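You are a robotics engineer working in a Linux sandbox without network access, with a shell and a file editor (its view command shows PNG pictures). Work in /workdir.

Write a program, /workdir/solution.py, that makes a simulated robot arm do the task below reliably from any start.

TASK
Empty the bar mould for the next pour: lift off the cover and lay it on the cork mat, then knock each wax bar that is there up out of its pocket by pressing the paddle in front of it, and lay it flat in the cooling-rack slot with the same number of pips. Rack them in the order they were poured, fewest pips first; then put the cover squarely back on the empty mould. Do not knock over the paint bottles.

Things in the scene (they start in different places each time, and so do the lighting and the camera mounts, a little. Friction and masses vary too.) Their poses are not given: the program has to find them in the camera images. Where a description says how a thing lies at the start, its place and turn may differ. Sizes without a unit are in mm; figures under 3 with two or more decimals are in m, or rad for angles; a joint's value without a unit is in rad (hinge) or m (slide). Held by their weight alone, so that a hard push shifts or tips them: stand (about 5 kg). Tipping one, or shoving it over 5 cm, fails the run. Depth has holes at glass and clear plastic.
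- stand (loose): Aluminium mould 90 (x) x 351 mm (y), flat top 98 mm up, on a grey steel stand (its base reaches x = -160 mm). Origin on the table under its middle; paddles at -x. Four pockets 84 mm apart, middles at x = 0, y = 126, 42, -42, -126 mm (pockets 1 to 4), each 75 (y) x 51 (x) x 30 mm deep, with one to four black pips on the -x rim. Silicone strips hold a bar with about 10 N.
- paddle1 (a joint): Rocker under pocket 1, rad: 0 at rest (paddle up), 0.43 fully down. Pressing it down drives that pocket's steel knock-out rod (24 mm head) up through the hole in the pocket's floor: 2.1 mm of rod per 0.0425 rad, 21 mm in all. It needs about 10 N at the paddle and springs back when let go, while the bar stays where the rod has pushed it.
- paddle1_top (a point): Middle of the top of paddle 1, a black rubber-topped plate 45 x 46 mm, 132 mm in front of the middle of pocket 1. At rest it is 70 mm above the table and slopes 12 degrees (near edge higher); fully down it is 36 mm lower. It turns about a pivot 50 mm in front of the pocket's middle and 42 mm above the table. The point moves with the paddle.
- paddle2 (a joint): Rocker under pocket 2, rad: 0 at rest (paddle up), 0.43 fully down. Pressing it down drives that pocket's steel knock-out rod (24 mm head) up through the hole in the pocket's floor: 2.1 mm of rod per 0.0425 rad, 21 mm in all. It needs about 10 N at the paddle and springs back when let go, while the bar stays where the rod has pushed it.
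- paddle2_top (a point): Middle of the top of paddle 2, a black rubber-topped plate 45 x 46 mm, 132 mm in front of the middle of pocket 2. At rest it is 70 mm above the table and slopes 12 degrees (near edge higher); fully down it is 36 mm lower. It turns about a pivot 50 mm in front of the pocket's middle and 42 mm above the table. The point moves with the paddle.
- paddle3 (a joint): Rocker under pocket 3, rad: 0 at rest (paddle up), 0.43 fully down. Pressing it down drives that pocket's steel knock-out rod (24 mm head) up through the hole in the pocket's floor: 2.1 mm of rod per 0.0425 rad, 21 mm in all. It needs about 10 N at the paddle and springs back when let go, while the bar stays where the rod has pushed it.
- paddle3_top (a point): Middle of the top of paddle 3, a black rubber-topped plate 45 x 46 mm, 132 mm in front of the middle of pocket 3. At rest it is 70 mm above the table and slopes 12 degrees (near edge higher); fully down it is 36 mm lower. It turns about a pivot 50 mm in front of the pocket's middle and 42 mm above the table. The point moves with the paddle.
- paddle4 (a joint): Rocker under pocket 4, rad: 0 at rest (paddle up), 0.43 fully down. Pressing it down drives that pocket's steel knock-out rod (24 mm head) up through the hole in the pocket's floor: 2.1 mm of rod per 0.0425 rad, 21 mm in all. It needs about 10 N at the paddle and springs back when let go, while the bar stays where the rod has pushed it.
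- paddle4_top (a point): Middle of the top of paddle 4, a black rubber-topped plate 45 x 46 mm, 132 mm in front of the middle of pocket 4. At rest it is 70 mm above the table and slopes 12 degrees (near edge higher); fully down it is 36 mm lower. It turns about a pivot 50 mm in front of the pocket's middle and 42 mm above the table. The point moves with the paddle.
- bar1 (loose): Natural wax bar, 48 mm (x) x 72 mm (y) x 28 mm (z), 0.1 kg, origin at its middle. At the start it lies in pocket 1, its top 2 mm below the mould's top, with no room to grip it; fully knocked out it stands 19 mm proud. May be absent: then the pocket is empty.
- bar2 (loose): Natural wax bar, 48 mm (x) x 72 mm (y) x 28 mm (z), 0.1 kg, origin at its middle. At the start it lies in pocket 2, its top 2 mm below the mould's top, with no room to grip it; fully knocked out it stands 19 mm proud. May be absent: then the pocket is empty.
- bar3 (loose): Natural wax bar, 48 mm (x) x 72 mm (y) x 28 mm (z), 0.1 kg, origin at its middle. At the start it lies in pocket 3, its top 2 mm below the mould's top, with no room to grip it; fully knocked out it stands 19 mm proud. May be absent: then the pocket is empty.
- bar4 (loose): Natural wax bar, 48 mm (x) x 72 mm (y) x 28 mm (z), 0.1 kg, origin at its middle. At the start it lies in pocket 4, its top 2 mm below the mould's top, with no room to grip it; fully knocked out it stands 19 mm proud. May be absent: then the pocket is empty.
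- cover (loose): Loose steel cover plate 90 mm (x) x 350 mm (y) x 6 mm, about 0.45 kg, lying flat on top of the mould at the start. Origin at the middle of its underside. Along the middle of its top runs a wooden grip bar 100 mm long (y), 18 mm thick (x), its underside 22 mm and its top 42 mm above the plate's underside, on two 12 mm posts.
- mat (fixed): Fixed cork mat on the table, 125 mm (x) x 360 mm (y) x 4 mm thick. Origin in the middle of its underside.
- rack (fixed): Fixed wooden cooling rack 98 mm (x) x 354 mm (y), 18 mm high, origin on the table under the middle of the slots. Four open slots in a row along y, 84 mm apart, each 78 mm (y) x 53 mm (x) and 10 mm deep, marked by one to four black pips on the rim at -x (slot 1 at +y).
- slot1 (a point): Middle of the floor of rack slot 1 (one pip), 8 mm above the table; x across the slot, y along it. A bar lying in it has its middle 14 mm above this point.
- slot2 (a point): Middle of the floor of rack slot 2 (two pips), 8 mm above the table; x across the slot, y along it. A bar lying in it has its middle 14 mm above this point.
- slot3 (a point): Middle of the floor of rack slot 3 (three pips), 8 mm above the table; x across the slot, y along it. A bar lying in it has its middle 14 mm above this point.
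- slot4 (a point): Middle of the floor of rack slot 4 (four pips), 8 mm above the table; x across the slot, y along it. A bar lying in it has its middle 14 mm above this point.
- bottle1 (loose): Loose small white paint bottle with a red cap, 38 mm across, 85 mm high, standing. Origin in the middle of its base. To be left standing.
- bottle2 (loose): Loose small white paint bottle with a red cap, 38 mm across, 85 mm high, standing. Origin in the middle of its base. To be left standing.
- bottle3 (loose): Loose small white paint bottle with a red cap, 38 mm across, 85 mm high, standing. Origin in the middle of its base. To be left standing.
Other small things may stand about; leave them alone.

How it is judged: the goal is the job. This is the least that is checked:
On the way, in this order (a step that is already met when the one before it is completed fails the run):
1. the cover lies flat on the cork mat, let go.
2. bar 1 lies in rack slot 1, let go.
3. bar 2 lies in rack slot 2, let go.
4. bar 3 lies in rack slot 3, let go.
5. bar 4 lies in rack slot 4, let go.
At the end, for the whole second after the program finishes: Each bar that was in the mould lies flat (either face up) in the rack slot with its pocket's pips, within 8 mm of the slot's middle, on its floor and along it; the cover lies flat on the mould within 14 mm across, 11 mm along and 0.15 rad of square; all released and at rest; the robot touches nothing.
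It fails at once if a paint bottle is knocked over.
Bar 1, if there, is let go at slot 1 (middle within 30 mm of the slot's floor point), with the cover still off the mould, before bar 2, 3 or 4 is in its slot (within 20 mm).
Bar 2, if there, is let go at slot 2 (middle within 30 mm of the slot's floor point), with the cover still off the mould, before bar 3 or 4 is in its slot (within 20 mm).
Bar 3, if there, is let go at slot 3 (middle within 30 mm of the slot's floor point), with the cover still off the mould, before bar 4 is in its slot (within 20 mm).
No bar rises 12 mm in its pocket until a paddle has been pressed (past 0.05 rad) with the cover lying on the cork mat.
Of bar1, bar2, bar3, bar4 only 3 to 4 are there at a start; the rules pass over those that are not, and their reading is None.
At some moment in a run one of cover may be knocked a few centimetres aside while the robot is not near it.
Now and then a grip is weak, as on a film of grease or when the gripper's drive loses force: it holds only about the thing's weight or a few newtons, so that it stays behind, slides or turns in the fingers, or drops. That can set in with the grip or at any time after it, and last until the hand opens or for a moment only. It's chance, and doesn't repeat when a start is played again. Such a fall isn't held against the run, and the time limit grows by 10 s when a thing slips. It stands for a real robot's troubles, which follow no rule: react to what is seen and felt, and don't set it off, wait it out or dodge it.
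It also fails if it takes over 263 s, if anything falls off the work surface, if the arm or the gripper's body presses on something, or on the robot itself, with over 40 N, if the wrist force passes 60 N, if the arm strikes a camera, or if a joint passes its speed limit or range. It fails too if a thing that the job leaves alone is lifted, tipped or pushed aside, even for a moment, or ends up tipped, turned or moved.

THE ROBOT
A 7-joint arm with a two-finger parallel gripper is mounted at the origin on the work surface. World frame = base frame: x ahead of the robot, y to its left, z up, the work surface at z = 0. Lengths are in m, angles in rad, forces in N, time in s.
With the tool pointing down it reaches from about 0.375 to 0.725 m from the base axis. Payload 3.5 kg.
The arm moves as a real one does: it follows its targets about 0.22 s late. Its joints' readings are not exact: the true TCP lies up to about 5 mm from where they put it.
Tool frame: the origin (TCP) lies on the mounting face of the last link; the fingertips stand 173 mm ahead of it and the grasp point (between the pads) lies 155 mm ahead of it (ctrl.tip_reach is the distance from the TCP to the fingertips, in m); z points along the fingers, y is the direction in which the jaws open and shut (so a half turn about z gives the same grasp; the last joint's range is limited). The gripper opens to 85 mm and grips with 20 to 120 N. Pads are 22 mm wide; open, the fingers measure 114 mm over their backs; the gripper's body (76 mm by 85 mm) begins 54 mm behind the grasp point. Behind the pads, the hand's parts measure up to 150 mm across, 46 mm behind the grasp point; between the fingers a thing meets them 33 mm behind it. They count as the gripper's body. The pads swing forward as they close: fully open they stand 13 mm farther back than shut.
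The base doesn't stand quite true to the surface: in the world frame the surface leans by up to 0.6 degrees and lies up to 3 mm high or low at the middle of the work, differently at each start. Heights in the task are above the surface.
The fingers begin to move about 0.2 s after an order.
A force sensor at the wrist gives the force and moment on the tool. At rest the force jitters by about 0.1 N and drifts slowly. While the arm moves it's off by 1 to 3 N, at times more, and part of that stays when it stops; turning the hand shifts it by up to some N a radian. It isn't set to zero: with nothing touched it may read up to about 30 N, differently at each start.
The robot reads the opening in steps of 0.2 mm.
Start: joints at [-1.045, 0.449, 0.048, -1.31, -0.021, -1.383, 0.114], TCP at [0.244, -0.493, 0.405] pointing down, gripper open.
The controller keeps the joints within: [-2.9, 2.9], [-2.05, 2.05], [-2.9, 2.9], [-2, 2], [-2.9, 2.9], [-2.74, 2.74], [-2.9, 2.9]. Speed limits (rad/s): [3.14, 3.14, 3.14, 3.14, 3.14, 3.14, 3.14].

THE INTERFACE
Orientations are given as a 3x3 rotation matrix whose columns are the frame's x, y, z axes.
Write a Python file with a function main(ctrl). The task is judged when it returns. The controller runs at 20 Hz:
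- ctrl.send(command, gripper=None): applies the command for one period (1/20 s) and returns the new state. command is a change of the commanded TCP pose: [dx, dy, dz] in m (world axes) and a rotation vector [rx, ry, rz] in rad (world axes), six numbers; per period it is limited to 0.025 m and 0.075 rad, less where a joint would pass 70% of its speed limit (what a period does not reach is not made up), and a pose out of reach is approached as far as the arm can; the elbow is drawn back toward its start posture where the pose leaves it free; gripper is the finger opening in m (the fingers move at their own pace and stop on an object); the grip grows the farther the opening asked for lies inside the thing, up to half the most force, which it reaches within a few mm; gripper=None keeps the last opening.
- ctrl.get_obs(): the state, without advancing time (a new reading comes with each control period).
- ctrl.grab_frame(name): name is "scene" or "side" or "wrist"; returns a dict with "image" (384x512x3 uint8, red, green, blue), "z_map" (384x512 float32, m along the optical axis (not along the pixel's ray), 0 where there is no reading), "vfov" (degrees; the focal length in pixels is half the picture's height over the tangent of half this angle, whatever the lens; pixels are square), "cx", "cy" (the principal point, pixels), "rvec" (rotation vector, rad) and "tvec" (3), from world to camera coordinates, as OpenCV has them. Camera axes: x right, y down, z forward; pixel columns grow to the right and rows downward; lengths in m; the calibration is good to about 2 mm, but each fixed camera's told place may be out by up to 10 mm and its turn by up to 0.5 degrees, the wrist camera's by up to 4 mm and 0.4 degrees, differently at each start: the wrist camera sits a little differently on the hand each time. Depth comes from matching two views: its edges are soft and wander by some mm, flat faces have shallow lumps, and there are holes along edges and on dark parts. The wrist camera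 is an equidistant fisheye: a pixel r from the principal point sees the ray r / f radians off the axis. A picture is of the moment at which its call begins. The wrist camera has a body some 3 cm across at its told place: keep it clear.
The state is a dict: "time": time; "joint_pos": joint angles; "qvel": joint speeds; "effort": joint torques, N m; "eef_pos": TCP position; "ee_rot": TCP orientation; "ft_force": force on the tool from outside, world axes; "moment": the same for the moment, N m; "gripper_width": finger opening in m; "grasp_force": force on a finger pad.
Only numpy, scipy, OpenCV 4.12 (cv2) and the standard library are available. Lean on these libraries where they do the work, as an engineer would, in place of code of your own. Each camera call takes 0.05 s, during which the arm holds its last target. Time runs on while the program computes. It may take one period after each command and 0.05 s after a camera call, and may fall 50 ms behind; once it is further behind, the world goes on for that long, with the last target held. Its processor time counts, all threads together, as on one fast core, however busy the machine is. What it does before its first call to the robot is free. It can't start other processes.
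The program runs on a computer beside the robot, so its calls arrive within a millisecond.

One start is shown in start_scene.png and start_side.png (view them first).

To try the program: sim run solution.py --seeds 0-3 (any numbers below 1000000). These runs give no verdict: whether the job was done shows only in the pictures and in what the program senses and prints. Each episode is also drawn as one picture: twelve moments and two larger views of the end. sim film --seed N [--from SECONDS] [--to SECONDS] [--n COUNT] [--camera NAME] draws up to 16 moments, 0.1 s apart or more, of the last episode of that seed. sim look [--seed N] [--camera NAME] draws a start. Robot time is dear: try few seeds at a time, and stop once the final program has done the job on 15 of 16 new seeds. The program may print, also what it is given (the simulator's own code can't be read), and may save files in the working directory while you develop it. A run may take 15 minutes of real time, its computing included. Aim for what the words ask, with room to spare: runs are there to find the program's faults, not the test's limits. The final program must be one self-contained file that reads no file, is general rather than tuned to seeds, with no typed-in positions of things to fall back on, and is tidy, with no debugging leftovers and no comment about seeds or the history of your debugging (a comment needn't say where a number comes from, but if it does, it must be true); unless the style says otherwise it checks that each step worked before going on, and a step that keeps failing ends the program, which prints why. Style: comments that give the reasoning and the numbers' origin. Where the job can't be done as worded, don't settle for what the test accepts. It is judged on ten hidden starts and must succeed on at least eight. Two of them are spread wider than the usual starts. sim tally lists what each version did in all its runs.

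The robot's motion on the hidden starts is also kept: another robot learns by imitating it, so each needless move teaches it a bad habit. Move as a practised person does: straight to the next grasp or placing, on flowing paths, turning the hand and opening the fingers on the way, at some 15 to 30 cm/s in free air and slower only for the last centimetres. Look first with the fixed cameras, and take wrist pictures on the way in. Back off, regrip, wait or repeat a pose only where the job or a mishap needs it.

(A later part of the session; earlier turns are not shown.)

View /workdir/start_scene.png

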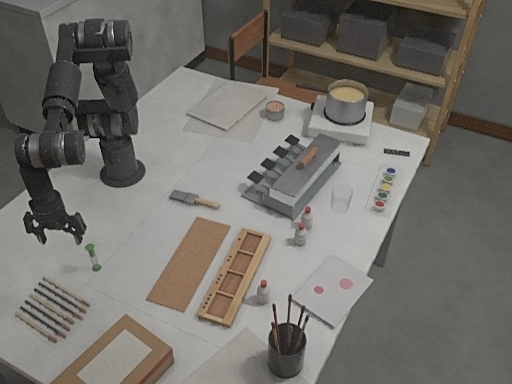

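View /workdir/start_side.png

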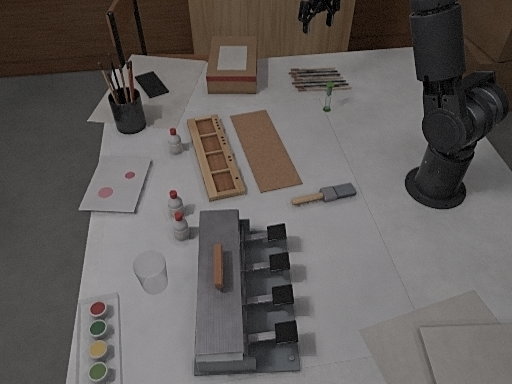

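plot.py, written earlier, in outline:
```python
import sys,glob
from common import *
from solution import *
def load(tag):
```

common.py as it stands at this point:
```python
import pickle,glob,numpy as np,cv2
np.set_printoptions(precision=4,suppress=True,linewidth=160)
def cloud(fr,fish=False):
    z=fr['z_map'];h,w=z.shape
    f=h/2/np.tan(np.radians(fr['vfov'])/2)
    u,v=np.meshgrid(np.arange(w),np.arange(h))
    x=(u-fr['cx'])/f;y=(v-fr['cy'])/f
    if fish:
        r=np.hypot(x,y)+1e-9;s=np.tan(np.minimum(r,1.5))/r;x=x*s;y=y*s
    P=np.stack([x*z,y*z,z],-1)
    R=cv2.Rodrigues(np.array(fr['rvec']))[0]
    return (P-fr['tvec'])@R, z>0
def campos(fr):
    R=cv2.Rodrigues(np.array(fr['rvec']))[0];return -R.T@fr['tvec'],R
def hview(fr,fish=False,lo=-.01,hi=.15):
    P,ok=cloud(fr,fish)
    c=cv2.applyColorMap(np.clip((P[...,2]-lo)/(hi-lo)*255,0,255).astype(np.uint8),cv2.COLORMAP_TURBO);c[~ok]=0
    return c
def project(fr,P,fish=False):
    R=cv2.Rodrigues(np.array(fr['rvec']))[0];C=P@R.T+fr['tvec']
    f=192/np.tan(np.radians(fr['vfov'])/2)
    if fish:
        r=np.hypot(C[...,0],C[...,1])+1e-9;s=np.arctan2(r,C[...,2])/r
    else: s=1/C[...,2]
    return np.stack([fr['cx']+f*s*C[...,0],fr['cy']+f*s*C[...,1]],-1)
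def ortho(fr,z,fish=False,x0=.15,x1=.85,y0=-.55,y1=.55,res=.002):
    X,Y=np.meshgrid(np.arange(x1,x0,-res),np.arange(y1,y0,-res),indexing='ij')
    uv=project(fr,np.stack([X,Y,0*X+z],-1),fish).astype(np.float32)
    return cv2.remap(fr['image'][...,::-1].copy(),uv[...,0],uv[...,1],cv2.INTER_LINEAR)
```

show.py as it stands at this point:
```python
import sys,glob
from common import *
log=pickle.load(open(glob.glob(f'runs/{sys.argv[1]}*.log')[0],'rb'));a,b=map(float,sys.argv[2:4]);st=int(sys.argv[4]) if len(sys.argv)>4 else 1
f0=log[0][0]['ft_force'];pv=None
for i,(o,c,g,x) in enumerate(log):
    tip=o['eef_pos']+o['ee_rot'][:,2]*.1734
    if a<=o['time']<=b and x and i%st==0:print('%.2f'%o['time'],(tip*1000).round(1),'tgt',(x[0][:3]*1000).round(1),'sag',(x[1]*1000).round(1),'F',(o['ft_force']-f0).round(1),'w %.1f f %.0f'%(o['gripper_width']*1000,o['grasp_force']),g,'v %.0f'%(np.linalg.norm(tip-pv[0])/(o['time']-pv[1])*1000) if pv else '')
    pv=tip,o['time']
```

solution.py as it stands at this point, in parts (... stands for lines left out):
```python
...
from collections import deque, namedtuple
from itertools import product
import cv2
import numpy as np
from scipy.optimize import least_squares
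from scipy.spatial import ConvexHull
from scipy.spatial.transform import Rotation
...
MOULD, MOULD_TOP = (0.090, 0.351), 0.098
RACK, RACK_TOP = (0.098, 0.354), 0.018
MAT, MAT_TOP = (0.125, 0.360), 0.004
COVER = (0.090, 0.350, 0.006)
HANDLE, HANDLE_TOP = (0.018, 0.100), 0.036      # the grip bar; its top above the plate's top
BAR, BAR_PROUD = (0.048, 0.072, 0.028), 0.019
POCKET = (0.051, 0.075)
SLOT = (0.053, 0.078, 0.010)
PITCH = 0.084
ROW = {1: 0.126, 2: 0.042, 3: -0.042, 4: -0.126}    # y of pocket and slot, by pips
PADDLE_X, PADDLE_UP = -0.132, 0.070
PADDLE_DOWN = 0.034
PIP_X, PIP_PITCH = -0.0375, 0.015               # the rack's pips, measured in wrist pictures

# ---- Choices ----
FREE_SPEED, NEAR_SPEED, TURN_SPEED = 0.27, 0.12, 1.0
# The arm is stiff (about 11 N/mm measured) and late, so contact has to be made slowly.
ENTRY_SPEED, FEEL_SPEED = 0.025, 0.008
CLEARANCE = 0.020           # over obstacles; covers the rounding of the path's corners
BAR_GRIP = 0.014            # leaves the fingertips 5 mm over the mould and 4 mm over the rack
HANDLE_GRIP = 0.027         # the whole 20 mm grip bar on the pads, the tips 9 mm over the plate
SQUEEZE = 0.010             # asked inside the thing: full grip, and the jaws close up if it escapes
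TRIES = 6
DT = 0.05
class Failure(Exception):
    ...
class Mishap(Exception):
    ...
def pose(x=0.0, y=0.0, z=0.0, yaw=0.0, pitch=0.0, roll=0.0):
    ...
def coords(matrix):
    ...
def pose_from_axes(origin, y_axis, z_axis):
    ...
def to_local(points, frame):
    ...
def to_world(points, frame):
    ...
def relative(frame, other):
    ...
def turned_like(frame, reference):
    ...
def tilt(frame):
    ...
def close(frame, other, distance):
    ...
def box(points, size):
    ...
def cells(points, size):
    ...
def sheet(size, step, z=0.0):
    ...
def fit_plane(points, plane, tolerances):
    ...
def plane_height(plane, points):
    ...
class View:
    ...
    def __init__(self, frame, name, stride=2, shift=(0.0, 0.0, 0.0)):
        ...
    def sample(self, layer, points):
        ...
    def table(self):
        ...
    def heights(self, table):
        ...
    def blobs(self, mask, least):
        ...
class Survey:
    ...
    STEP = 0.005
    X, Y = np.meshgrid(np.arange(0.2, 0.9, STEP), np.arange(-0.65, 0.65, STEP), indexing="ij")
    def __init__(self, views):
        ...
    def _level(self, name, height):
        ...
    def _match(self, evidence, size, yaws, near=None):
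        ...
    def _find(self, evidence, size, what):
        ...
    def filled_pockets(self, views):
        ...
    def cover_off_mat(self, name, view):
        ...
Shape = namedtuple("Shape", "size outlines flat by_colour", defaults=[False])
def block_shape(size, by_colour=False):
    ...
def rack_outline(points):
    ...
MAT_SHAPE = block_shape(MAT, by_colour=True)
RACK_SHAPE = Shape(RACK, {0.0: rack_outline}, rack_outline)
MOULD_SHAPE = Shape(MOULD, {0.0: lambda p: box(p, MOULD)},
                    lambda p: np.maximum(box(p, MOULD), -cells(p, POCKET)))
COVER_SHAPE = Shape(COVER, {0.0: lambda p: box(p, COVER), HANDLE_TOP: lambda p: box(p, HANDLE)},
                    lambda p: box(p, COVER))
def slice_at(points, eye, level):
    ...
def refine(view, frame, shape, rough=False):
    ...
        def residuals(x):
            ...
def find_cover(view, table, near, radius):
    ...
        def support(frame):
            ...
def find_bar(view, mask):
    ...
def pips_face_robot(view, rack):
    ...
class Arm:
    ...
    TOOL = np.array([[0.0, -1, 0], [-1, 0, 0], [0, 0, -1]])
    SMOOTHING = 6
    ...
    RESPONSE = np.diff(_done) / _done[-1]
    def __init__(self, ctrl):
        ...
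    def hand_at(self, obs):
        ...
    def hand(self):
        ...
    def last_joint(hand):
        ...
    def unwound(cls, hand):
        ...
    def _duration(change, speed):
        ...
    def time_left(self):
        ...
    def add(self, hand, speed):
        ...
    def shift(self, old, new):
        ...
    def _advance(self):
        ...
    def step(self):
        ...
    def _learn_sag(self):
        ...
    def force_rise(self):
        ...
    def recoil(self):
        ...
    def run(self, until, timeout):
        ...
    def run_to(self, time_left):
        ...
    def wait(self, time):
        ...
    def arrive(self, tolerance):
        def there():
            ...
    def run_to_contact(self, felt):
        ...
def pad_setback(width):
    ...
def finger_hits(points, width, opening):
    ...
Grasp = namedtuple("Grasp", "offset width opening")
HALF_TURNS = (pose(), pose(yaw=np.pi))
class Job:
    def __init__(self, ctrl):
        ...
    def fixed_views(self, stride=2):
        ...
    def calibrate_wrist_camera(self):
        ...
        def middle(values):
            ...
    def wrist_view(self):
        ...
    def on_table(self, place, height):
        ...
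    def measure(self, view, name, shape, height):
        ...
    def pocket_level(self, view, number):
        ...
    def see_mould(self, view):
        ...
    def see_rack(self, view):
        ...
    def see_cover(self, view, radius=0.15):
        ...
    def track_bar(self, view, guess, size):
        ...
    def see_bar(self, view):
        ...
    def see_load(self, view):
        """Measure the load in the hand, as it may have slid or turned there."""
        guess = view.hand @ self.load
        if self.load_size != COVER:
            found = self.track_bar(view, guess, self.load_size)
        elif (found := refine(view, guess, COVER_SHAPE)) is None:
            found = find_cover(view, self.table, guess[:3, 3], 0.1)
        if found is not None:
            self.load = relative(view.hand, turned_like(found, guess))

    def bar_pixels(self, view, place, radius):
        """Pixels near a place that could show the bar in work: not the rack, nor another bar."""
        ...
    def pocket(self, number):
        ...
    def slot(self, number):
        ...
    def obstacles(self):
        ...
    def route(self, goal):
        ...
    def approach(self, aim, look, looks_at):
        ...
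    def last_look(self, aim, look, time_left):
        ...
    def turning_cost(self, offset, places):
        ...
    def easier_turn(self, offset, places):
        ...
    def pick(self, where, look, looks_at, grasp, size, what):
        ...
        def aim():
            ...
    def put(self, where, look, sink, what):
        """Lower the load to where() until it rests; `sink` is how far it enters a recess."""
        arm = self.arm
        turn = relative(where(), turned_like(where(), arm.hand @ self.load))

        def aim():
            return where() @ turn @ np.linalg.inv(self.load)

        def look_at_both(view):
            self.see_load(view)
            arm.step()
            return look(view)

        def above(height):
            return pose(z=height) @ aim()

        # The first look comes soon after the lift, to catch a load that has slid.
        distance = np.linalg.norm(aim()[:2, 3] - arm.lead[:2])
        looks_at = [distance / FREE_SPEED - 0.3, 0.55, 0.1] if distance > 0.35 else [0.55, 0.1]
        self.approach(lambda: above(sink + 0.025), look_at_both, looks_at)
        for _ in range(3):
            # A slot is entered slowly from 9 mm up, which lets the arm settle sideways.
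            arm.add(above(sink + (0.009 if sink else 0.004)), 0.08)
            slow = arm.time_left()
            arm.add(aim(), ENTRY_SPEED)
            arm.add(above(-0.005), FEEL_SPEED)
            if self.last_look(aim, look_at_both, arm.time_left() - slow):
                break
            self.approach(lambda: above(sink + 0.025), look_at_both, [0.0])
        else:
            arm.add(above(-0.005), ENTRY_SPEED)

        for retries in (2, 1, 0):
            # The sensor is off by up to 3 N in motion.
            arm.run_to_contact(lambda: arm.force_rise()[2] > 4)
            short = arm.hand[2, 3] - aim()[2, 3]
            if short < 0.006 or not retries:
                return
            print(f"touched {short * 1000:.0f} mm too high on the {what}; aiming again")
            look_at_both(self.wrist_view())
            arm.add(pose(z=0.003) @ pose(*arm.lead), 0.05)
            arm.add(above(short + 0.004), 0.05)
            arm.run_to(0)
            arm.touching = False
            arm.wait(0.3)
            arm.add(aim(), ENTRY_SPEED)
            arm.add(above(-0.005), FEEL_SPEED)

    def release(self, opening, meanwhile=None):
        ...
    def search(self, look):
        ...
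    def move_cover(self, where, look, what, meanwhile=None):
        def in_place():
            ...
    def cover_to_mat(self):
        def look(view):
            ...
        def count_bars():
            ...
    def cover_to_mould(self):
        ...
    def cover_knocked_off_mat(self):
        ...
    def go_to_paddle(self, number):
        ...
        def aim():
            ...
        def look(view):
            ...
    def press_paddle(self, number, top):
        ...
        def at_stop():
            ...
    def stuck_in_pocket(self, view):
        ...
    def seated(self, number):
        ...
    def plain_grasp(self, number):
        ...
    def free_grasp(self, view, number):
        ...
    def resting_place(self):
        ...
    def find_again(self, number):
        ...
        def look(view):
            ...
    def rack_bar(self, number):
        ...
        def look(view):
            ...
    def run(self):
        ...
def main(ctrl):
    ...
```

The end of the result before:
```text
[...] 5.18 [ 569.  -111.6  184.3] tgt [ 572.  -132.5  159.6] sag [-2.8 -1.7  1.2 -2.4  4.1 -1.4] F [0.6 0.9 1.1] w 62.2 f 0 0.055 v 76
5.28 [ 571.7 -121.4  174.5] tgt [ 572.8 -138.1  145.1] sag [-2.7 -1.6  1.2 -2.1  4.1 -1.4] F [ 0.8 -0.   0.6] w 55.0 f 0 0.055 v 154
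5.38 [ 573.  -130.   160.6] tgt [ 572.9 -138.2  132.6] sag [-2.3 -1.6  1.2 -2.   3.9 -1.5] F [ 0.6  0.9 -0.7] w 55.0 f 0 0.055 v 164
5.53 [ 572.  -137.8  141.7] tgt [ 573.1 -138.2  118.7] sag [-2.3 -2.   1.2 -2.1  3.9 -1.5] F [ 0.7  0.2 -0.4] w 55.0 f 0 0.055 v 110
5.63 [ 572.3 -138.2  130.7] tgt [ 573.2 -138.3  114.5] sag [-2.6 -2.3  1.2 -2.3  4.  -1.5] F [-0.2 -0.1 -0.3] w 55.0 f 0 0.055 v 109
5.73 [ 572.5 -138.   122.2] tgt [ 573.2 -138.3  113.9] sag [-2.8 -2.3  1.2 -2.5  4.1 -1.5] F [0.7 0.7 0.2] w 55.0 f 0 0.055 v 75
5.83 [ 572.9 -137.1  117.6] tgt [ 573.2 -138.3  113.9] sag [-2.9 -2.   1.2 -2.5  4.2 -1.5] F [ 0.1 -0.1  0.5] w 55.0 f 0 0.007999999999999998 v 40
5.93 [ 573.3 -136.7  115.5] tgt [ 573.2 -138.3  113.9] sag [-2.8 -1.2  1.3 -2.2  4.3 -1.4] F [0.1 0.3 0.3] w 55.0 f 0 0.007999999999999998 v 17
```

```bash
cd /workdir; cat > an4.py <<'E'
from plot import *
rows=[]
for k,(a,b) in(('6000',(12.6,14.6)),('6195',(13.8,15.8))):
    log=pickle.load(open(f'data/e_{k}.pkl','rb'))[0];t=np.array([o['time'] for c,o in log])-a
    rows.append(('qvel',t,[o['qvel'] for c,o in log],.08))
    rows.append(('err',t,[(o['eef_pos']+o['ee_rot'][:,2]*.1734-c[:3])*1000 for c,o in log],4))
log,t,tt,H,E,E2=load('072910')
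rows+=[('qvel',t-14,[l[0]['qvel'] for l in log],.08),('dist',tt-14,(H-E2)[:,:3]*1000,6),('effort',t-14,np.array([l[0]['effort'] for l in log])-log[np.searchsorted(t,14.6)][0]['effort'],10)]
draw(rows,-1,4)
E
python3 an4.py
cat > an5.py <<'E'
from common import *
from solution import *
import re,sys
def pics(tag):return sum((pickle.load(open(f,'rb')) for f in sorted(glob.glob(f'runs/{tag}*.pics'))),[])
def orth(v,T,hx,hy,res=.00025):
    x,y=np.meshgrid(np.arange(-hx,hx,res),np.arange(-hy,hy,res));W=to_world(np.dstack([x,y,0*x]),T)
    uv=project(v.fr,W,True).astype(np.float32);return cv2.remap(v.fr['image'][...,::-1].copy(),uv[...,0],uv[...,1],cv2.INTER_CUBIC)
def hand_at(o):
    m=np.eye(4);m[:3,:3]=o['ee_rot']@Arm.TOOL;m[:3,3]=o['eef_pos']+o['ee_rot'][:,2]*.1734;return m
def items(tag):
    P=pics(tag)
    for l in open(glob.glob(f'runs/{tag}*.txt')[0]):
        m=re.match(r'\S+\s+(\w+) pic(\d+) (\w+) (\w+) \[(.*?)\]',l)
        if m and m[4]!='False':
            n,fr,o=P[int(m[2])];v=View(fr,n);v.fr=fr;v.hand=hand_at(o);T=pose(*np.array(m[5].split(),float)/1000)
            if m[3]=='load':T=v.hand@T
            yield m[3],int(m[2]),v,T
def pipfit(v,T):
    out=[]
    for n,y in ROW.items():
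        for i in range(n):
            c=T@pose(PIP_X,y+(i-(n-1)/2)*.015)
            if not abs(v.sample(v.grid[...,2],to_world(np.array([[0,.007,0],[0,-.007,0],[.007,0,0],[-.007,0,0]]),c))-c[2,3]).max()<.004:continue
            g=orth(v,c,.007,.007).astype(float)[...,2];bg=np.percentile(g,80);lo=g.min()
            if lo>.6*bg:continue
            ys,xs=np.nonzero(g<(bg+lo)/2);out.append((xs.mean()*.25-7,ys.mean()*.25-7,to_local(c[:3,3],v.hand)[1]*1000))
    return np.array(out)
if __name__=='__main__':
  tiles=[]
  for tag in('072910','073021','072915'):
    k=0
    for name,i,v,T in items(tag):
        if name=='rack' and v.hand[2,3]<.09:
            T=refine(v,T,RACK_SHAPE)
            if T is None:continue
            p=pipfit(v,T)
            if len(p) and np.linalg.norm(to_local(v.hand[:3,3],T)[0])<.03:print(tag,i,'pips - fit',p[:,:2].mean(0).round(2),len(p),'slope',np.polyfit(p[:,2],p[:,1],1).round(3) if len(p)>2 else '')
        if name=='load' and abs(to_local(T[:3,3],v.hand)[2]-.017)<.003:
            k+=1
            if k%4!=3:continue
            T=refine(v,T,block_shape(BAR));im=orth(v,T,.035,.05)
            cv2.rectangle(im,(44,56),(44+192,56+288),(0,0,255),1);tiles.append(im)
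  cv2.imwrite('m2.png',np.vstack([np.hstack(tiles[:5]),np.hstack(tiles[5:10])]))
E
python3 an5.py
```

View /workdir/m.png

View /workdir/m2.png

```text
072910 20 pips - fit [-1.79 -0.42] 5 slope [ 0.001 -0.338]
072910 21 pips - fit [-1.56 -0.06] 3 slope [ 0.    -0.031]
072910 22 pips - fit [-1.87 -0.15] 2 slope 
072910 23 pips - fit [-1.77  0.26] 2 slope 
072910 32 pips - fit [-1.73 -0.47] 4 slope [ 0.002 -0.289]
072910 41 pips - fit [-1.29 -0.64] 4 slope [ 0.001 -0.595]
073021 23 pips - fit [-1.25 -0.91] 2 slope 
073021 24 pips - fit [-1.15  0.02] 3 slope [0.01  0.586]
073021 33 pips - fit [-1.26 -0.34] 3 slope [-0.001 -0.406]
073021 41 pips - fit [-1.31 -1.23] 4 slope [ 0.001 -1.16 ]
073021 42 pips - fit [-1.5  -0.65] 4 slope [-0.002 -0.823]
073021 51 pips - fit [-1.28 -1.44] 4 slope [-0.001 -1.53 ]
073021 52 pips - fit [-1.44 -1.19] 1 slope 
072915 21 pips - fit [-1.07  0.51] 2 slope 
072915 30 pips - fit [-0.92 -0.54] 3 slope [-0.005 -1.038]
072915 39 pips - fit [-1.19 -0.63] 5 slope [-0.005 -1.032]
072915 48 pips - fit [-1.03 -0.85] 4 slope [-0.006 -1.349]
072915 49 pips - fit [-1.24 -0.5 ] 1 slope
```

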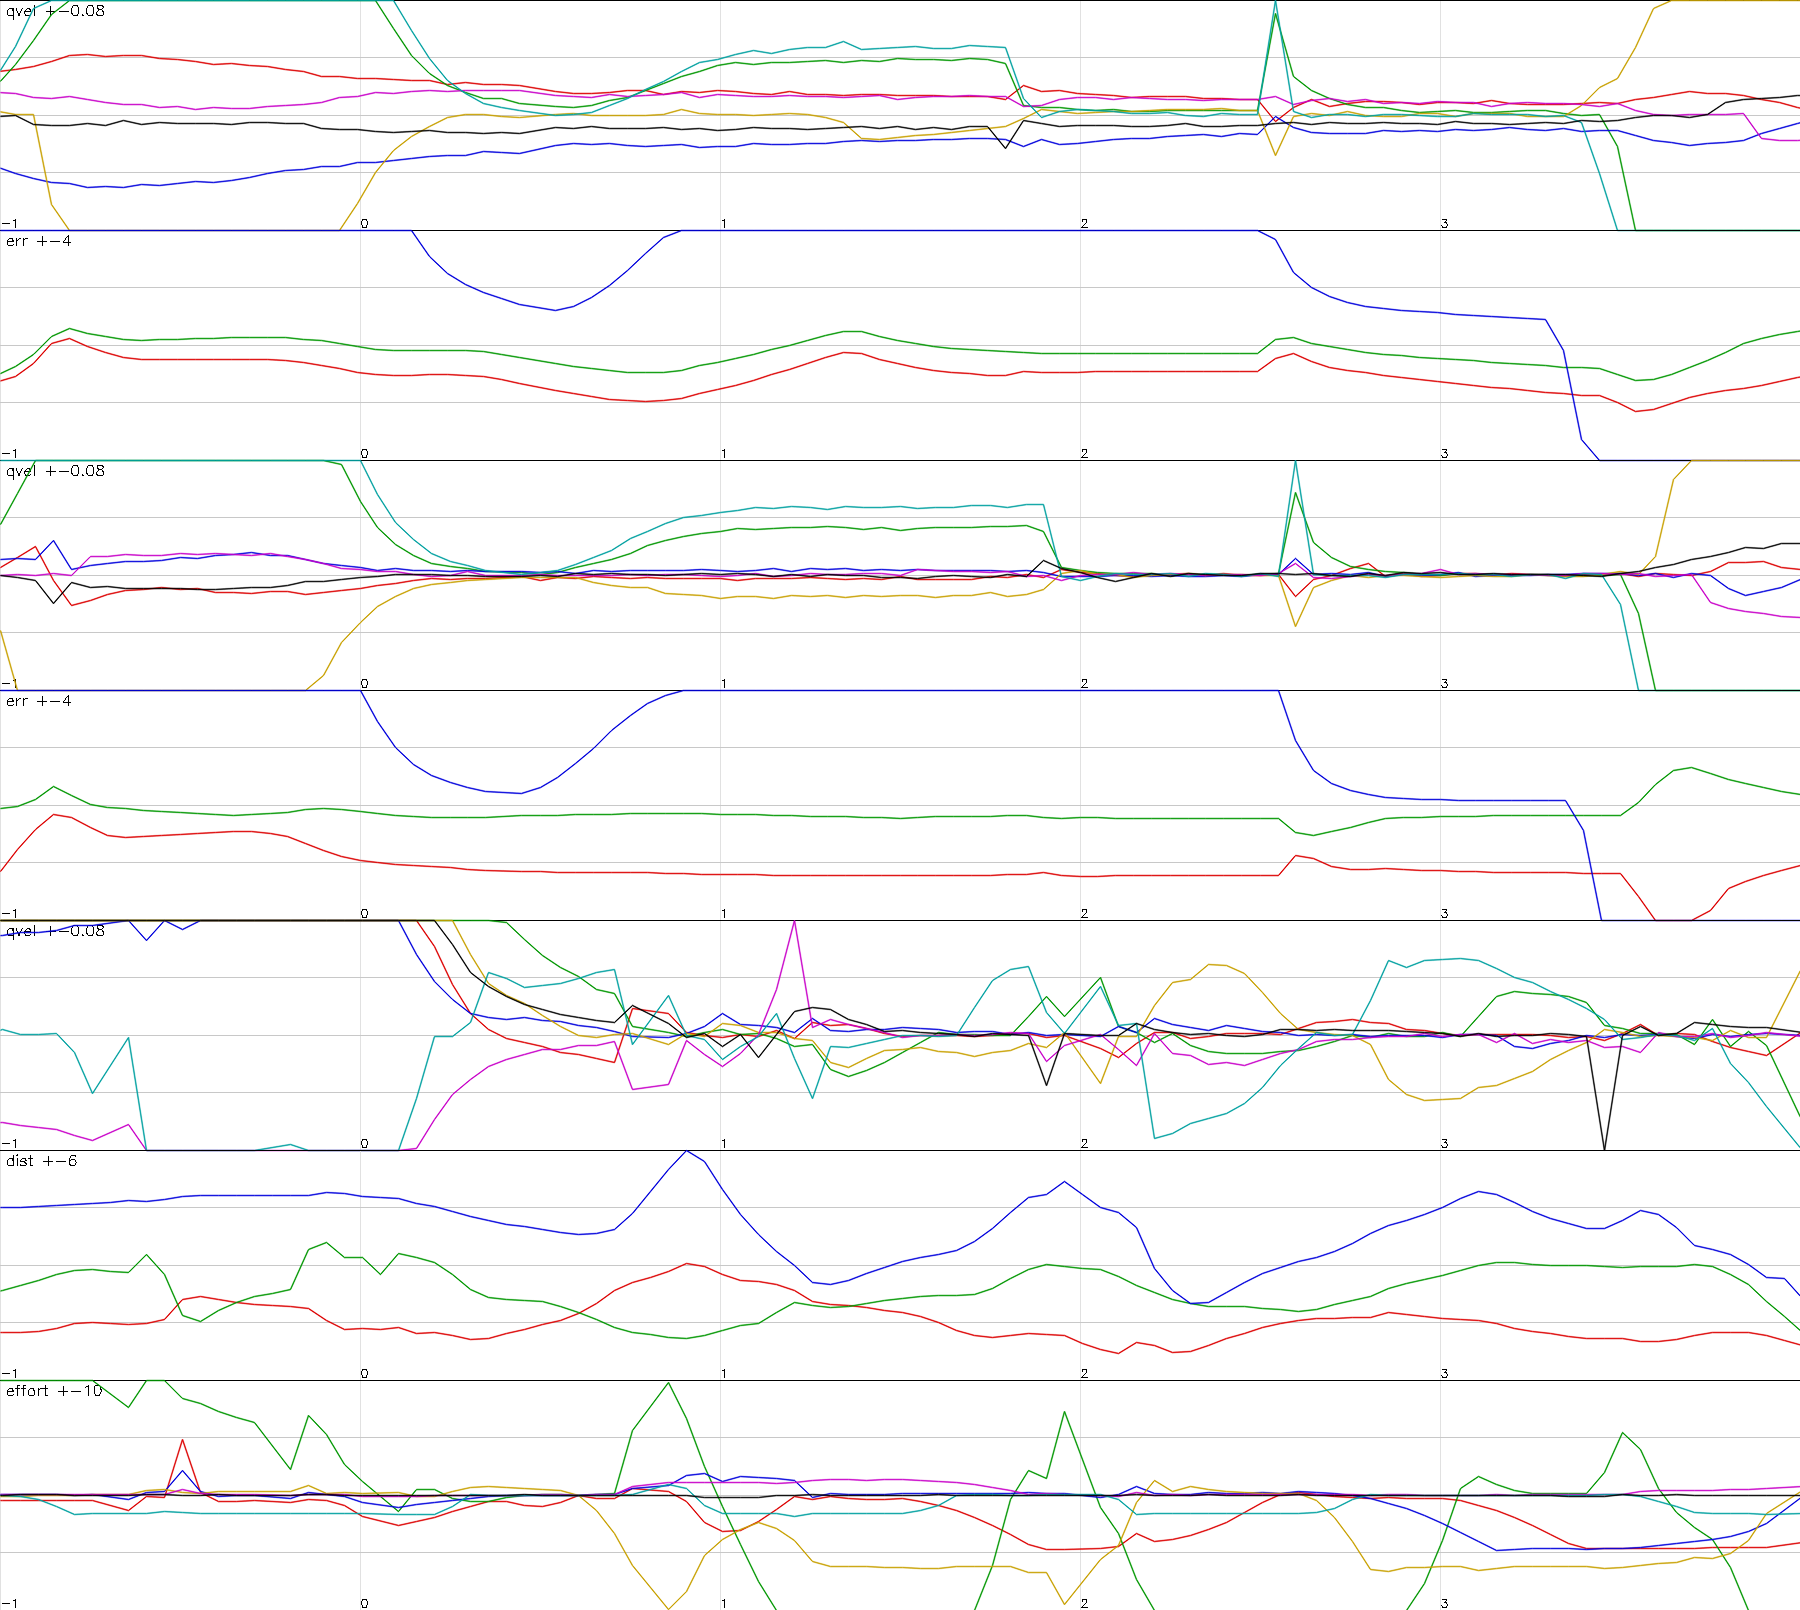

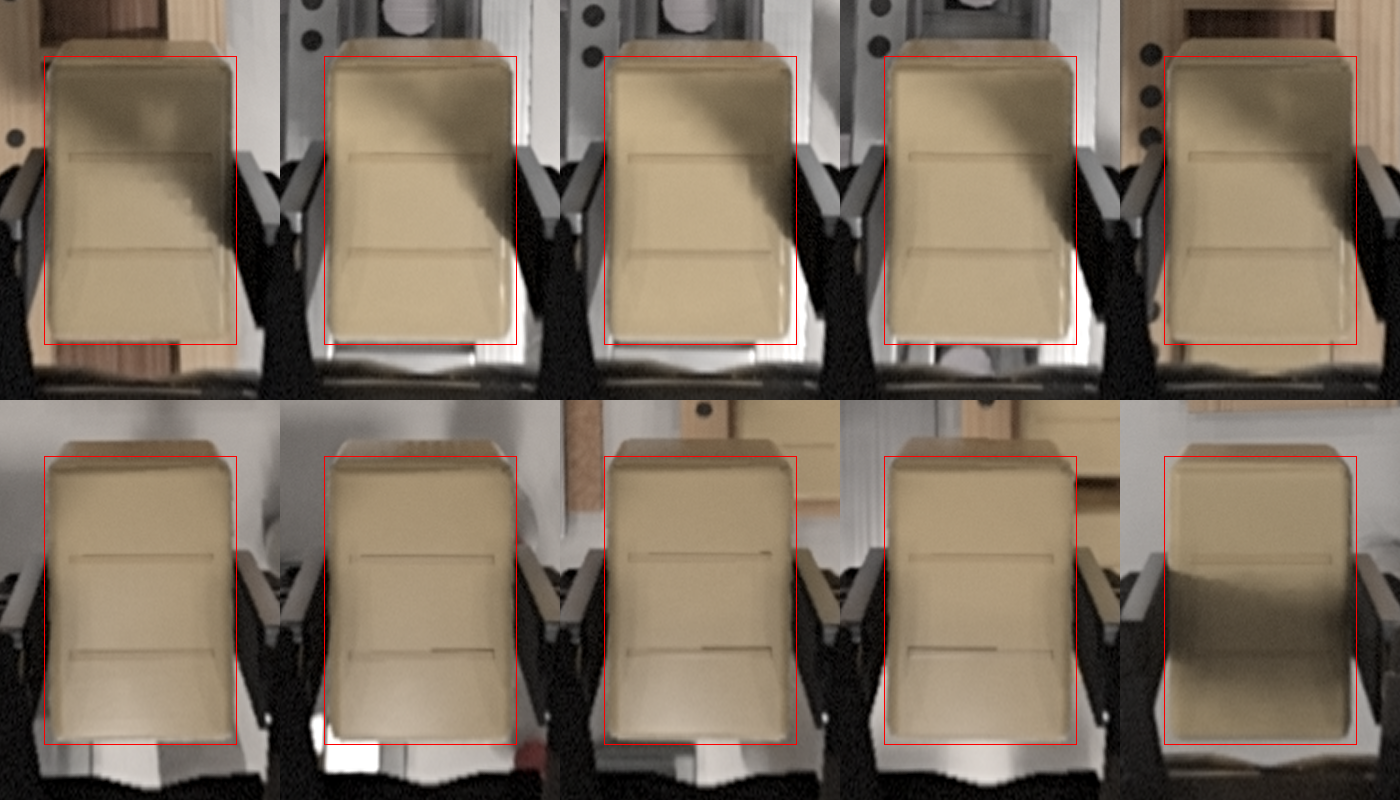

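```bash
cd /workdir; cat > entry.py <<'E'
from plot import *
import re
def entries(tag):
    log,t,tt,H,E,E2=load(tag);txt=open(glob.glob(f'runs/{tag}*.txt')[0]).read().split('\n');out=[]
    for i,l in enumerate(txt):
        if "put ['rack']" in l:
            t0=float(l.split()[0]);rel=[m for m in txt[i:] if '> release' in m or '> search' in m][0]
            if 'search' in rel:continue
            t1=float(rel.split()[0]);z=H[np.searchsorted(tt,t1),2]
            k=np.nonzero((tt>t0+.5)&(H[:,2]<z+.0112))[0][0];out.append((H-E)[k-6:k+9:2,:2]*1000)
    return out
if __name__=='__main__':
  A=[]
  for tag in sys.argv[1:]:
    e=np.array(entries(tag));A.append(e);print(tag,' | '.join('%5.1f %5.1f'%tuple(x[3]) for x in e))
  A=np.vstack(A);print('rms over time',np.sqrt((A**2).mean(0)).T.round(2),'max',abs(A).max(0).T.round(1),'mean',A.mean(0).T.round(1),sep='\n')
E
python3 entry.py 072015 071937; python3 entry.py 072910 073021 072915 072935
cat > an6.py <<'E'
from an5 import *
from scipy.ndimage import gaussian_filter1d as G
for tag in('072910','073021','072915','072935'):
    R=[];B=[]
    for name,i,v,T in items(tag):
        if name=='rack' and v.hand[2,3]<.135 and abs(to_local(v.hand[:3,3],T)[0])<.03:
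            T=refine(v,T,RACK_SHAPE)
            if T is None:continue
            p=pipfit(v,T)
            ey=to_local(v.eye,T)[1]
            for n,y in ROW.items():
                if abs(y-ey)<.05:
                    c=T@pose(y=y);sp=to_world(sheet((.07,.04),.005),c);h=v.sample(v.grid[...,2],sp)-sp[:,2]
                    if not np.nanmax(h)<.004 or len(p)<2:continue
                    g=orth(v,c,.04,.02).astype(float)[...,1].mean(0);d=G(g,2,order=1);x=np.arange(-40,40,.25)
                    l=x[34+np.argmin(d[34:74])];r=x[246+np.argmax(d[246:286])];R.append(((l+r)/2,r-l,p[:,0].mean()-(l+r)/2-37.5))
        if name in('load','bar') :
            T=refine(v,T,block_shape(BAR))
            if T is None:continue
            T=turned_like(T,v.hand);g=orth(v,T,.012,.02).astype(float)[...,1].mean(1);d=G(g,2)-G(g,8);y=np.arange(-20,20,.25)
            s=d[12:52]+d[108:148];k=np.argmin(s);e=to_local(v.eye,T)
            B.append((name=='load',y[12+k]+12,e[0]/e[2],e[1]/e[2]))
    print(tag,'slot centre, width, pipx',np.mean(R,0),np.std(R,0),len(R));B=np.array(B)
    for m in(B[:,0]==1,(B[:,0]==0)&(abs(B[:,2])>.2),(B[:,0]==0)&(abs(B[:,2])<.2)):print('   bar',np.median(B[m],0),B[m,1].std().round(2),m.sum())
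E
python3 an6.py
```

```text
072015  -0.4  -0.0 |   0.4   0.1 |   2.2   1.1 |   2.7   1.4
071937   1.4  -0.2 |   0.4   0.4 |   0.2  -0.2
rms over time
[[0.57 1.11 1.37 1.44 1.31 1.06 0.65 0.75]
 [0.79 0.49 0.36 0.71 0.72 0.81 0.86 0.82]]
max
[[1.  1.8 2.2 2.7 2.6 2.1 1.5 1.5]
 [1.5 0.9 0.7 1.4 1.3 1.4 1.2 1.4]]
mean
[[ 0.4  0.8  1.   1.   0.9  0.7  0.3  0. ]
 [-0.  -0.   0.2  0.4  0.3  0.2  0.1  0. ]]
072910   2.1  -1.8 |   0.6  -1.6 |   0.3  -1.7 |   0.1  -0.5
073021   0.8   3.1 |   0.8   1.0 |   0.6   0.2 |   2.5   0.4
072915  -0.1   0.7 |   0.1   0.2 |   0.5  -0.0 |   1.1  -0.0
072935   0.3   0.7 |  -0.3   0.7 |  -0.6   0.5 |  -0.1   0.0
rms over time
[[1.19 1.56 1.4  0.96 0.75 0.84 0.72 0.58]
 [0.8  1.06 1.4  1.17 1.1  0.91 0.66 0.5 ]]
max
[[2.  3.  3.2 2.5 2.5 2.7 1.6 1. ]
 [1.5 2.3 3.  3.1 2.3 1.5 1.2 0.9]]
mean
[[ 0.8  1.1  0.9  0.5  0.1 -0.2 -0.3 -0.3]
 [-0.   0.3  0.5  0.1 -0.2 -0.2 -0.1 -0. ]]
072910 slot centre, width, pipx [ -0.375   53.9167 -38.6669] [0.1768 0.1179 0.0839] 3
   bar [ 1.      0.75   -0.0178 -0.5526] 0.14 19
   bar [ 0.      0.5    -0.7076 -0.4664] 0.18 4
   bar [ 0.      0.75   -0.0743 -0.4849] 0.23 8
073021 slot centre, width, pipx [ -0.25    53.8333 -38.6049] [0.1021 0.1179 0.0297] 3
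   bar [ 1.      0.75   -0.0204 -0.5612] 0.27 17
   bar [ 0.      0.75   -0.6678 -0.457 ] 0.0 4
   bar [ 0.      0.75   -0.0663 -0.4974] 0.3 8
072915 slot centre, width, pipx [ -0.975   52.65   -37.5909] [0.0935 0.3391 0.1645] 5
   bar [ 1.      1.5    -0.0208 -0.5239] 0.54 16
   bar [ 0.      1.125  -0.6654 -0.4314] 0.45 4
   bar [ 0.      1.25   -0.0819 -0.4616] 0.3 8
072935 slot centre, width, pipx [ -0.4688  53.6875 -38.3854] [0.1849 0.2073 0.0659] 4
   bar [ 1.      0.25   -0.0116 -0.5212] 0.27 17
   bar [ 0.      0.5    -0.6838 -0.4247] 0.11 4
   bar [ 0.      0.5    -0.0733 -0.4507] 0.15 8
```

```bash
cd /workdir; python3 - <<'E'
s=open('solution.py').read()
def rep(a,b):
    global s
    assert s.count(a)==1,a
    s=s.replace(a,b)
rep("PIP_X, PIP_PITCH = -0.0375, 0.015               # the rack's pips, measured in wrist pictures\n","""
# ---- Measured in wrist pictures (m) ----
PIP_X, PIP_PITCH = -0.038, 0.015
# Seen aslant, a held bar's depth outline lies this much too near the camera, relative to the
# rack's (checked against the bar's grooves and the rack's pips in the colour picture).
SLANT_BIAS = 0.0015
""")
rep('''            self.load = relative(view.hand, turned_like(found, guess))
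''','''            self.load = relative(view.hand, turned_like(found, guess))
            if self.load_size != COVER:
                self.load[1, 3] += SLANT_BIAS
''')
rep('''        self.approach(lambda: above(sink + 0.025), look_at_both, looks_at)
        for _ in range(3):
            # A slot is entered slowly from 9 mm up, which lets the arm settle sideways.
            arm.add(above(sink + (0.009 if sink else 0.004)), 0.08)
''','''        # After the path turns down the arm takes some 0.8 s to settle sideways to a millimetre,
        # so a slot is entered from higher up and the slow part starts sooner.
        hover, slow_from = (sink + 0.038, sink + 0.010) if sink else (0.025, 0.004)
        self.approach(lambda: above(hover), look_at_both, looks_at)
        for _ in range(3):
            arm.add(above(slow_from), 0.07)
''')
rep("self.approach(lambda: above(sink + 0.025), look_at_both, [0.0])","self.approach(lambda: above(hover), look_at_both, [0.0])")
open('solution.py','w').write(s)
E
cat > inj.py <<'E'

import random as _r
_rng=_r.SystemRandom();_st={'done':set(),'at':None,'until':0}
def _inject(s,g):
    j=s.job
    if j is None:return g
    t=j.arm.obs['time']
    if t<_st['until']:return _st['w']
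    if not j.arm.held_width:_st['at']=None;return g
    cover=j.load_size==COVER;key=(cover,len(j.racked))
    if key in _st['done'] or cover!=_COVER:return g
    if _st['at'] is None:_st['at']=t+_rng.uniform(*_WHEN)
    if t>=_st['at']:
        _st['done'].add(key);_st['until']=t+.25;_st['w']=j.arm.held_width+.006;print('INJECT',(j.arm.hand[:3,3]*1000).round());return _st['w']
    return g
E
(cat solution.py dev_tail.py inj.py; echo "_COVER=False;_WHEN=(.6,2.0)") > dev_drop.py; time sim run dev_drop.py --seeds 6-9
```

```text
seed 6: ran (23.67 s, 0.37 s of it while the program computed)
  peaks (forces smoothed over 0.04 s; joint_speed as a share of its limit): {'wrist_N': 16.84, 'joint_speed': 0.28}
  printed:
    off mat scene 53.3
    10.34 !! the cover has been knocked aside; laying it on the mat again
    21.54 !! bar 1: it slipped out of the fingers
    22.30 !! stopped: bar 1 has fallen where the fingers cannot get at it
    log 073502_28778 camerr [ 0.5  1.  -2.6] racked set()
seed 7: ran (72.65 s, 0.55 s of it while the program computed)
  peaks (forces smoothed over 0.04 s; joint_speed as a share of its limit): {'wrist_N': 17.09, 'joint_speed': 0.33}
  printed:
    off mat side 3.0
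    13.22 !! INJECT [638. -38. 139.]
    13.72 !! bar 1: it slipped out of the fingers
    26.82 !! INJECT [ 639. -121.  139.]
    27.32 !! bar 2: it slipped out of the fingers
    29.97 !! bar 2: it slipped out of the fingers
    42.97 !! INJECT [557.  25. 135.]
    43.52 !! bar 3: it slipped out of the fingers
    55.37 !! INJECT [ 635. -284.  139.]
    55.87 !! bar 4: it slipped out of the fingers
    63.39 !! cover: the cover moved
    71.09 !! done: the bars are racked and the cover is back on the mould
    log 073647_28779 camerr [ 0.4 -1.4 -0.7] racked {1, 2, 3, 4}
seed 8: ran (17.71 s, 0.31 s of it while the program computed)
  peaks (forces smoothed over 0.04 s; joint_speed as a share of its limit): {'wrist_N': 24.19, 'joint_speed': 0.28}
  printed:
    off mat scene 6.0
    14.89 !! INJECT [567. 270. 139.]
    15.44 !! bar 1: it slipped out of the fingers
    16.34 !! stopped: bar 1 has fallen where the fingers cannot get at it
    log 073438_28781 camerr [-1.  -1.6 -0. ] racked set()
seed 9: ran (15.22 s, 0.28 s of it while the program computed)
  peaks (forces smoothed over 0.04 s; joint_speed as a share of its limit): {'wrist_N': 10.06, 'joint_speed': 0.28}
  printed:
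    off mat side 3.4
    12.53 !! INJECT [629.  13. 136.]
    13.07 !! bar 1: it slipped out of the fingers
    13.88 !! stopped: bar 1 has fallen where the fingers cannot get at it
    log 073436_28782 camerr [ 0.8  1.1 -1.4] racked set()
seed 6 drawn, picture: /workdir/pics/film_24_6.png
seed 7 drawn, picture: /workdir/pics/film_24_7.png
seed 8 drawn, picture: /workdir/pics/film_24_8.png
seed 9 drawn, picture: /workdir/pics/film_24_9.png
4 run

real	3m13.148s
user	0m0.032s
sys	0m0.005s
```

```bash
cd /workdir; cat > look.py <<'E'
from an5 import *
t=[]
for a in sys.argv[1:]:
    tag,i=a.split(':');n,fr,o=pics(tag)[int(i)];im=fr['image'][...,::-1].copy();cv2.putText(im,'%s %.2f'%(a,o['time']),(5,20),0,.6,(0,255,0),2);t.append(im)
while len(t)%3:t.append(0*t[0])
cv2.imwrite('m.png',np.vstack([np.hstack(t[i:i+3]) for i in range(0,len(t),3)]))
E
tail -n 12 runs/073502*.txt; tail -n 5 runs/073438*.txt runs/073436*.txt; awk '$1>55 && $1<66' runs/073647*.txt;  awk '$1>27 && $1<34' runs/073647*.txt; python3 show.py 073502 19.8 21.8 2; python3 look.py 073502:-1 073438:-1 073436:-1
```

View /workdir/m.png

```text
17.64   measure pic26 mould True [603.6 150.7 104.5 -50.2  -0.7   7.7] hand [456. 169. 105.]
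17.64 > press_paddle [1]
19.09 > rack_bar [1]
19.09 > pick ['bar']
19.79   see_bar pic27 bar True [610.2 274.2 121.7 -41.7  -3.8  11. ] hand [509. 283. 131.]
20.19   see_bar pic28 bar True [612.  274.5 121.4 -63.3   0.3   9.4] hand [594. 275. 139.]
21.39 > put ['rack']
21.54 !! bar 1: it slipped out of the fingers
21.54 > find_again [1]
21.54 > search []
22.19   measure pic29 mould True [606.1 150.2 103.4 -53.4   0.9   8.1] hand [613. 292. 184.]
22.30 !! stopped: bar 1 has fallen where the fingers cannot get at it
==> runs/073438_28781.txt <==
15.44 !! bar 1: it slipped out of the fingers
15.44 > find_again [1]
15.44 > search []
16.29   measure pic19 mould True [591.  224.2  99.5  97.4   1.3   3.8] hand [545. 139. 185.]
16.34 !! stopped: bar 1 has fallen where the fingers cannot get at it

==> runs/073436_28782.txt <==
13.07 !! bar 1: it slipped out of the fingers
13.07 > find_again [1]
13.07 > search []
13.82   measure pic19 mould False [ 638.9 -146.4  100.9   86.     3.1   -4.4] hand [609. 189. 178.]
13.88 !! stopped: bar 1 has fallen where the fingers cannot get at it
55.32   see_load pic60 load None [-0.2  1.2 18.  11.8 -2.9 -4.2] hand [ 635. -284.  139.]
55.37 !! INJECT [ 635. -284.  139.]
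55.42   measure pic60 rack False [ 475.9  295.1   24.9 -115.4   -7.3   18.3] hand [ 635. -284.  139.]
55.87 !! bar 4: it slipped out of the fingers
55.87 > find_again [4]
55.87 > search []
56.52   measure pic61 mould True [ 641.9 -177.8  101.5   11.4  -11.    13.2] hand [ 584. -112.  182.]
56.52 > pick ['bar']
56.84   see_bar pic62 bar True [ 604.9 -199.5  128.9 3113.    13.3  -11.3] hand [ 590. -122.  187.]
57.24   see_bar pic63 bar True [ 605.  -201.3  129.2 3106.9   13.3  -14.2] hand [ 600. -187.  152.]
58.44 > put ['rack']
58.84   see_load pic64 load None [   -0.3     1.     18.3 -3138.2     2.2    -1.1] hand [ 597. -179.  147.]
58.94   measure pic64 rack False [ 475.9  295.1   24.9 -115.4   -7.3   18.3] hand [ 597. -179.  147.]
59.44   see_load pic65 load None [  -0.4    1.2   18.3 3137.2   -0.4    0.9] hand [544. -33. 137.]
59.54   measure pic65 rack False [ 475.9  295.1   24.9 -115.4   -7.3   18.3] hand [544. -33. 137.]
59.89   see_load pic66 load None [   -0.1     1.     18.4 -3135.4     1.6    -0.1] hand [501.  75. 108.]
59.99   measure pic66 rack True [ 478.3  292.9   28.2 -129.5  -10.8   32.2] hand [501.  75. 108.]
60.39   see_load pic67 load None [  -0.2    0.9   18.4 3136.7    1.1    1.2] hand [465. 163.  69.]
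60.49   measure pic67 rack True [ 476.5  294.8   25.9 -117.5   -7.4   21.3] hand [465. 163.  69.]
61.59 > release []
62.04   see_bar pic68 bar True [ 461.3  167.9   40.9 3035.7   10.6  -21.1] hand [461. 168.  23.]
62.04 > move_cover ['mould']
62.04 > pick ['cover']
62.29   see_cover pic69 cover True [337.6 299.9   9.8 -61.8  -7.3  17. ] hand [461. 169.  40.]
62.79   see_cover pic70 cover False [337.6 299.9   9.8 -61.8  -7.3  17. ] hand [412. 229.  66.]
63.04   see_cover pic71 cover True [345.7 297.6   9.5 -87.8  -4.5  18.8] hand [369. 273.  66.]
63.34   see_cover pic72 cover True [264.9 322.   14.9 -67.2  -9.   19.3] hand [344. 298.  57.]
63.39 !! cover: the cover moved
63.34 > search []
64.44   see_cover pic73 cover True [264.8 322.4  14.8 -67.5  -7.4  19.7] hand [346. 327. 179.]
64.44 > pick ['cover']
64.44   see_cover pic74 cover True [264.8 322.7  14.8 -65.7  -7.4  19.6] hand [346. 327. 182.]
64.99   see_cover pic75 cover True [264.9 323.4  14.8 -71.8  -7.9  19.6] hand [320. 327. 150.]
65.39   see_cover pic76 cover True [264.1 321.2  14.8 -68.7  -6.9  19.8] hand [270. 325.  73.]
27.32 !! bar 2: it slipped out of the fingers
27.32 > find_again [2]
27.32 > search []
27.97   measure pic32 mould True [ 641.8 -176.6  100.1    8.3  -12.    15.3] hand [592.  50. 180.]
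27.97 > pick ['bar']
28.22   see_bar pic33 bar True [ 611.5  -36.8  130.  3139.    12.2  -14.7] hand [597.  39. 187.]
28.62   see_bar pic34 bar True [ 611.6  -38.8  130.4 3131.1   13.   -14.8] hand [610. -25. 153.]
29.77 > put ['rack']
29.97 !! bar 2: it slipped out of the fingers
29.97 > find_again [2]
29.97 > search []
30.52   measure pic35 mould True [ 642.4 -175.9  100.7    8.6  -11.3   14.1] hand [608.  -4. 181.]
30.52 > pick ['bar']
30.72   see_bar pic36 bar True [  609.5   -39.8   130.3 -3139.3    12.4   -15.4] hand [612.  -9. 188.]
31.07   see_bar pic37 bar True [ 609.5  -41.9  130.6 3131.2    9.7  -17.7] hand [611. -51. 158.]
32.27 > put ['rack']
32.67   see_load pic38 load None [   -0.2    26.3    18.  -3134.7    -0.1     3.6] hand [603. -44. 147.]
32.77   measure pic38 rack False [ 475.   295.5   23.4 -122.2   -4.8   20.3] hand [603. -44. 147.]
33.32   see_load pic39 load None [   -0.2    26.4    18.  -3129.4     1.4     2. ] hand [548. 115. 123.]
33.42   measure pic39 rack True [ 476.8  294.5   25.2 -113.3   -9.9   16.7] hand [548. 115. 123.]
33.77   see_load pic40 load None [   -0.7    26.5    18.  -3118.3     1.3     2.7] hand [509. 225. 102.]
33.87   measure pic40 rack True [ 476.   295.6   24.8 -110.7   -5.1   17.7] hand [509. 225. 102.]
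19.89 [530.  281.8 139.6] tgt [581.5 277.  144.5] sag [-0.8 -0.7  1.9  1.7  4.  -3.4] F [-0.1 -0.1  0.4] w 68.1 f 0 0.068 v 226
19.99 [550.8 280.7 143.9] tgt [599.7 275.3 139.9] sag [-0.8 -0.5  1.9  1.7  3.8 -3.4] F [-0.2  0.9  1.6] w 68.1 f 0 0.068 v 216
20.09 [575.5 279.  143.7] tgt [609.  274.2 131.2] sag [-0.8 -0.4  1.9  1.8  3.7 -3.3] F [ 0.3 -0.4  1.1] w 68.1 f 0 0.068 v 247
20.19 [594.4 274.6 139.1] tgt [610.2 274.3 119.8] sag [-0.8 -0.2  1.9  1.8  3.4 -3.1] F [0.8 0.1 1.4] w 68.1 f 0 0.068 v 187
20.34 [606.  272.1 127.1] tgt [611.2 274.5 107. ] sag [-0.7 -1.   1.9  1.4  3.  -2.9] F [-0.3  0.1  0.1] w 68.1 f 0 0.068 v 92
20.44 [608.7 272.9 117.6] tgt [611.8 274.6 103.5] sag [-0.8 -1.7  1.9  1.   3.  -2.9] F [0.8 0.5 0.5] w 68.1 f 0 0.068 v 100
20.54 [610.  274.1 109.9] tgt [612.  274.7 103.2] sag [-1.  -1.7  1.9  0.8  3.1 -2.9] F [ 0.  -0.5  0.6] w 68.1 f 0 0.068 v 70
20.64 [610.8 275.3 105.8] tgt [612.  274.7 103.2] sag [-1.2 -1.4  1.9  0.8  3.3 -2.9] F [-0.1  0.   0.2] w 68.1 f 0 0.038 v 36
20.74 [611.  276.6 104. ] tgt [612.  274.7 103.2] sag [-1.5 -0.8  1.9  1.   3.4 -2.9] F [ 0.4 -0.1  0. ] w 68.1 f 0 0.038 v 19
20.84 [611.1 277.1 103.3] tgt [612.  274.7 103.2] sag [-1.8  0.3  1.9  1.6  3.5 -2.8] F [-0.1 -0.   0.3] w 62.2 f 0 0.038 v 9
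20.94 [612.1 275.7 103. ] tgt [612.  274.7 103.2] sag [-1.8  0.3  1.9  1.6  3.5 -2.8] F [0.7 0.6 3.8] w 47.5 f 14 0.038 v 18
21.04 [612.5 275.6 103.1] tgt [612.  274.7 103.2] sag [-1.8  0.3  1.9  1.6  3.5 -2.8] F [-0.2  3.1  1. ] w 46.6 f 62 0.038 v 1
21.14 [612.6 275.4 103. ] tgt [612.  274.7 106.2] sag [-1.6  0.5  1.9  1.8  3.5 -2.7] F [-0.4  2.5  1.2] w 46.6 f 62 0.038 v 3
21.24 [612.5 274.3 103. ] tgt [612.  274.7 113.2] sag [-1.3  0.6  1.9  2.   3.5 -2.5] F [-0.2  1.2 -0.6] w 47.7 f 16 0.038 v 16
21.34 [612.2 272.5 104.6] tgt [612.  274.7 124.2] sag [-1.3 -0.   1.8  2.   3.7 -2.5] F [ 0.2  0.3 -1.2] w 47.7 f 13 0.038 v 30
21.44 [612.3 272.1 111.8] tgt [611.7 272.4 135.1] sag [-1.3 -0.9  1.8  1.9  4.1 -2.8] F [ 0.8  0.1 -0.4] w 47.7 f 9 0.038 v 86
21.54 [612.4 272.5 122.3] tgt [609.8 261.4 141.7] sag [-1.2 -1.3  1.8  1.7  4.4 -3. ] F [0.3 0.5 0.2] w 40.9 f 0 0.038 v 107
21.64 [612.1 268.8 132.3] tgt [608.3 253.6 148.1] sag [-1.1 -1.4  1.8  1.6  4.5 -3.1] F [-0.1  0.   0.4] w 38.0 f 0 0.068 v 110
21.74 [611.3 263.  141. ] tgt [608.2 255.4 156.5] sag [-0.7 -1.4  1.8  1.6  4.3 -3. ] F [-0.5 -0.1  0.9] w 38.0 f 0 0.068 v 102
```

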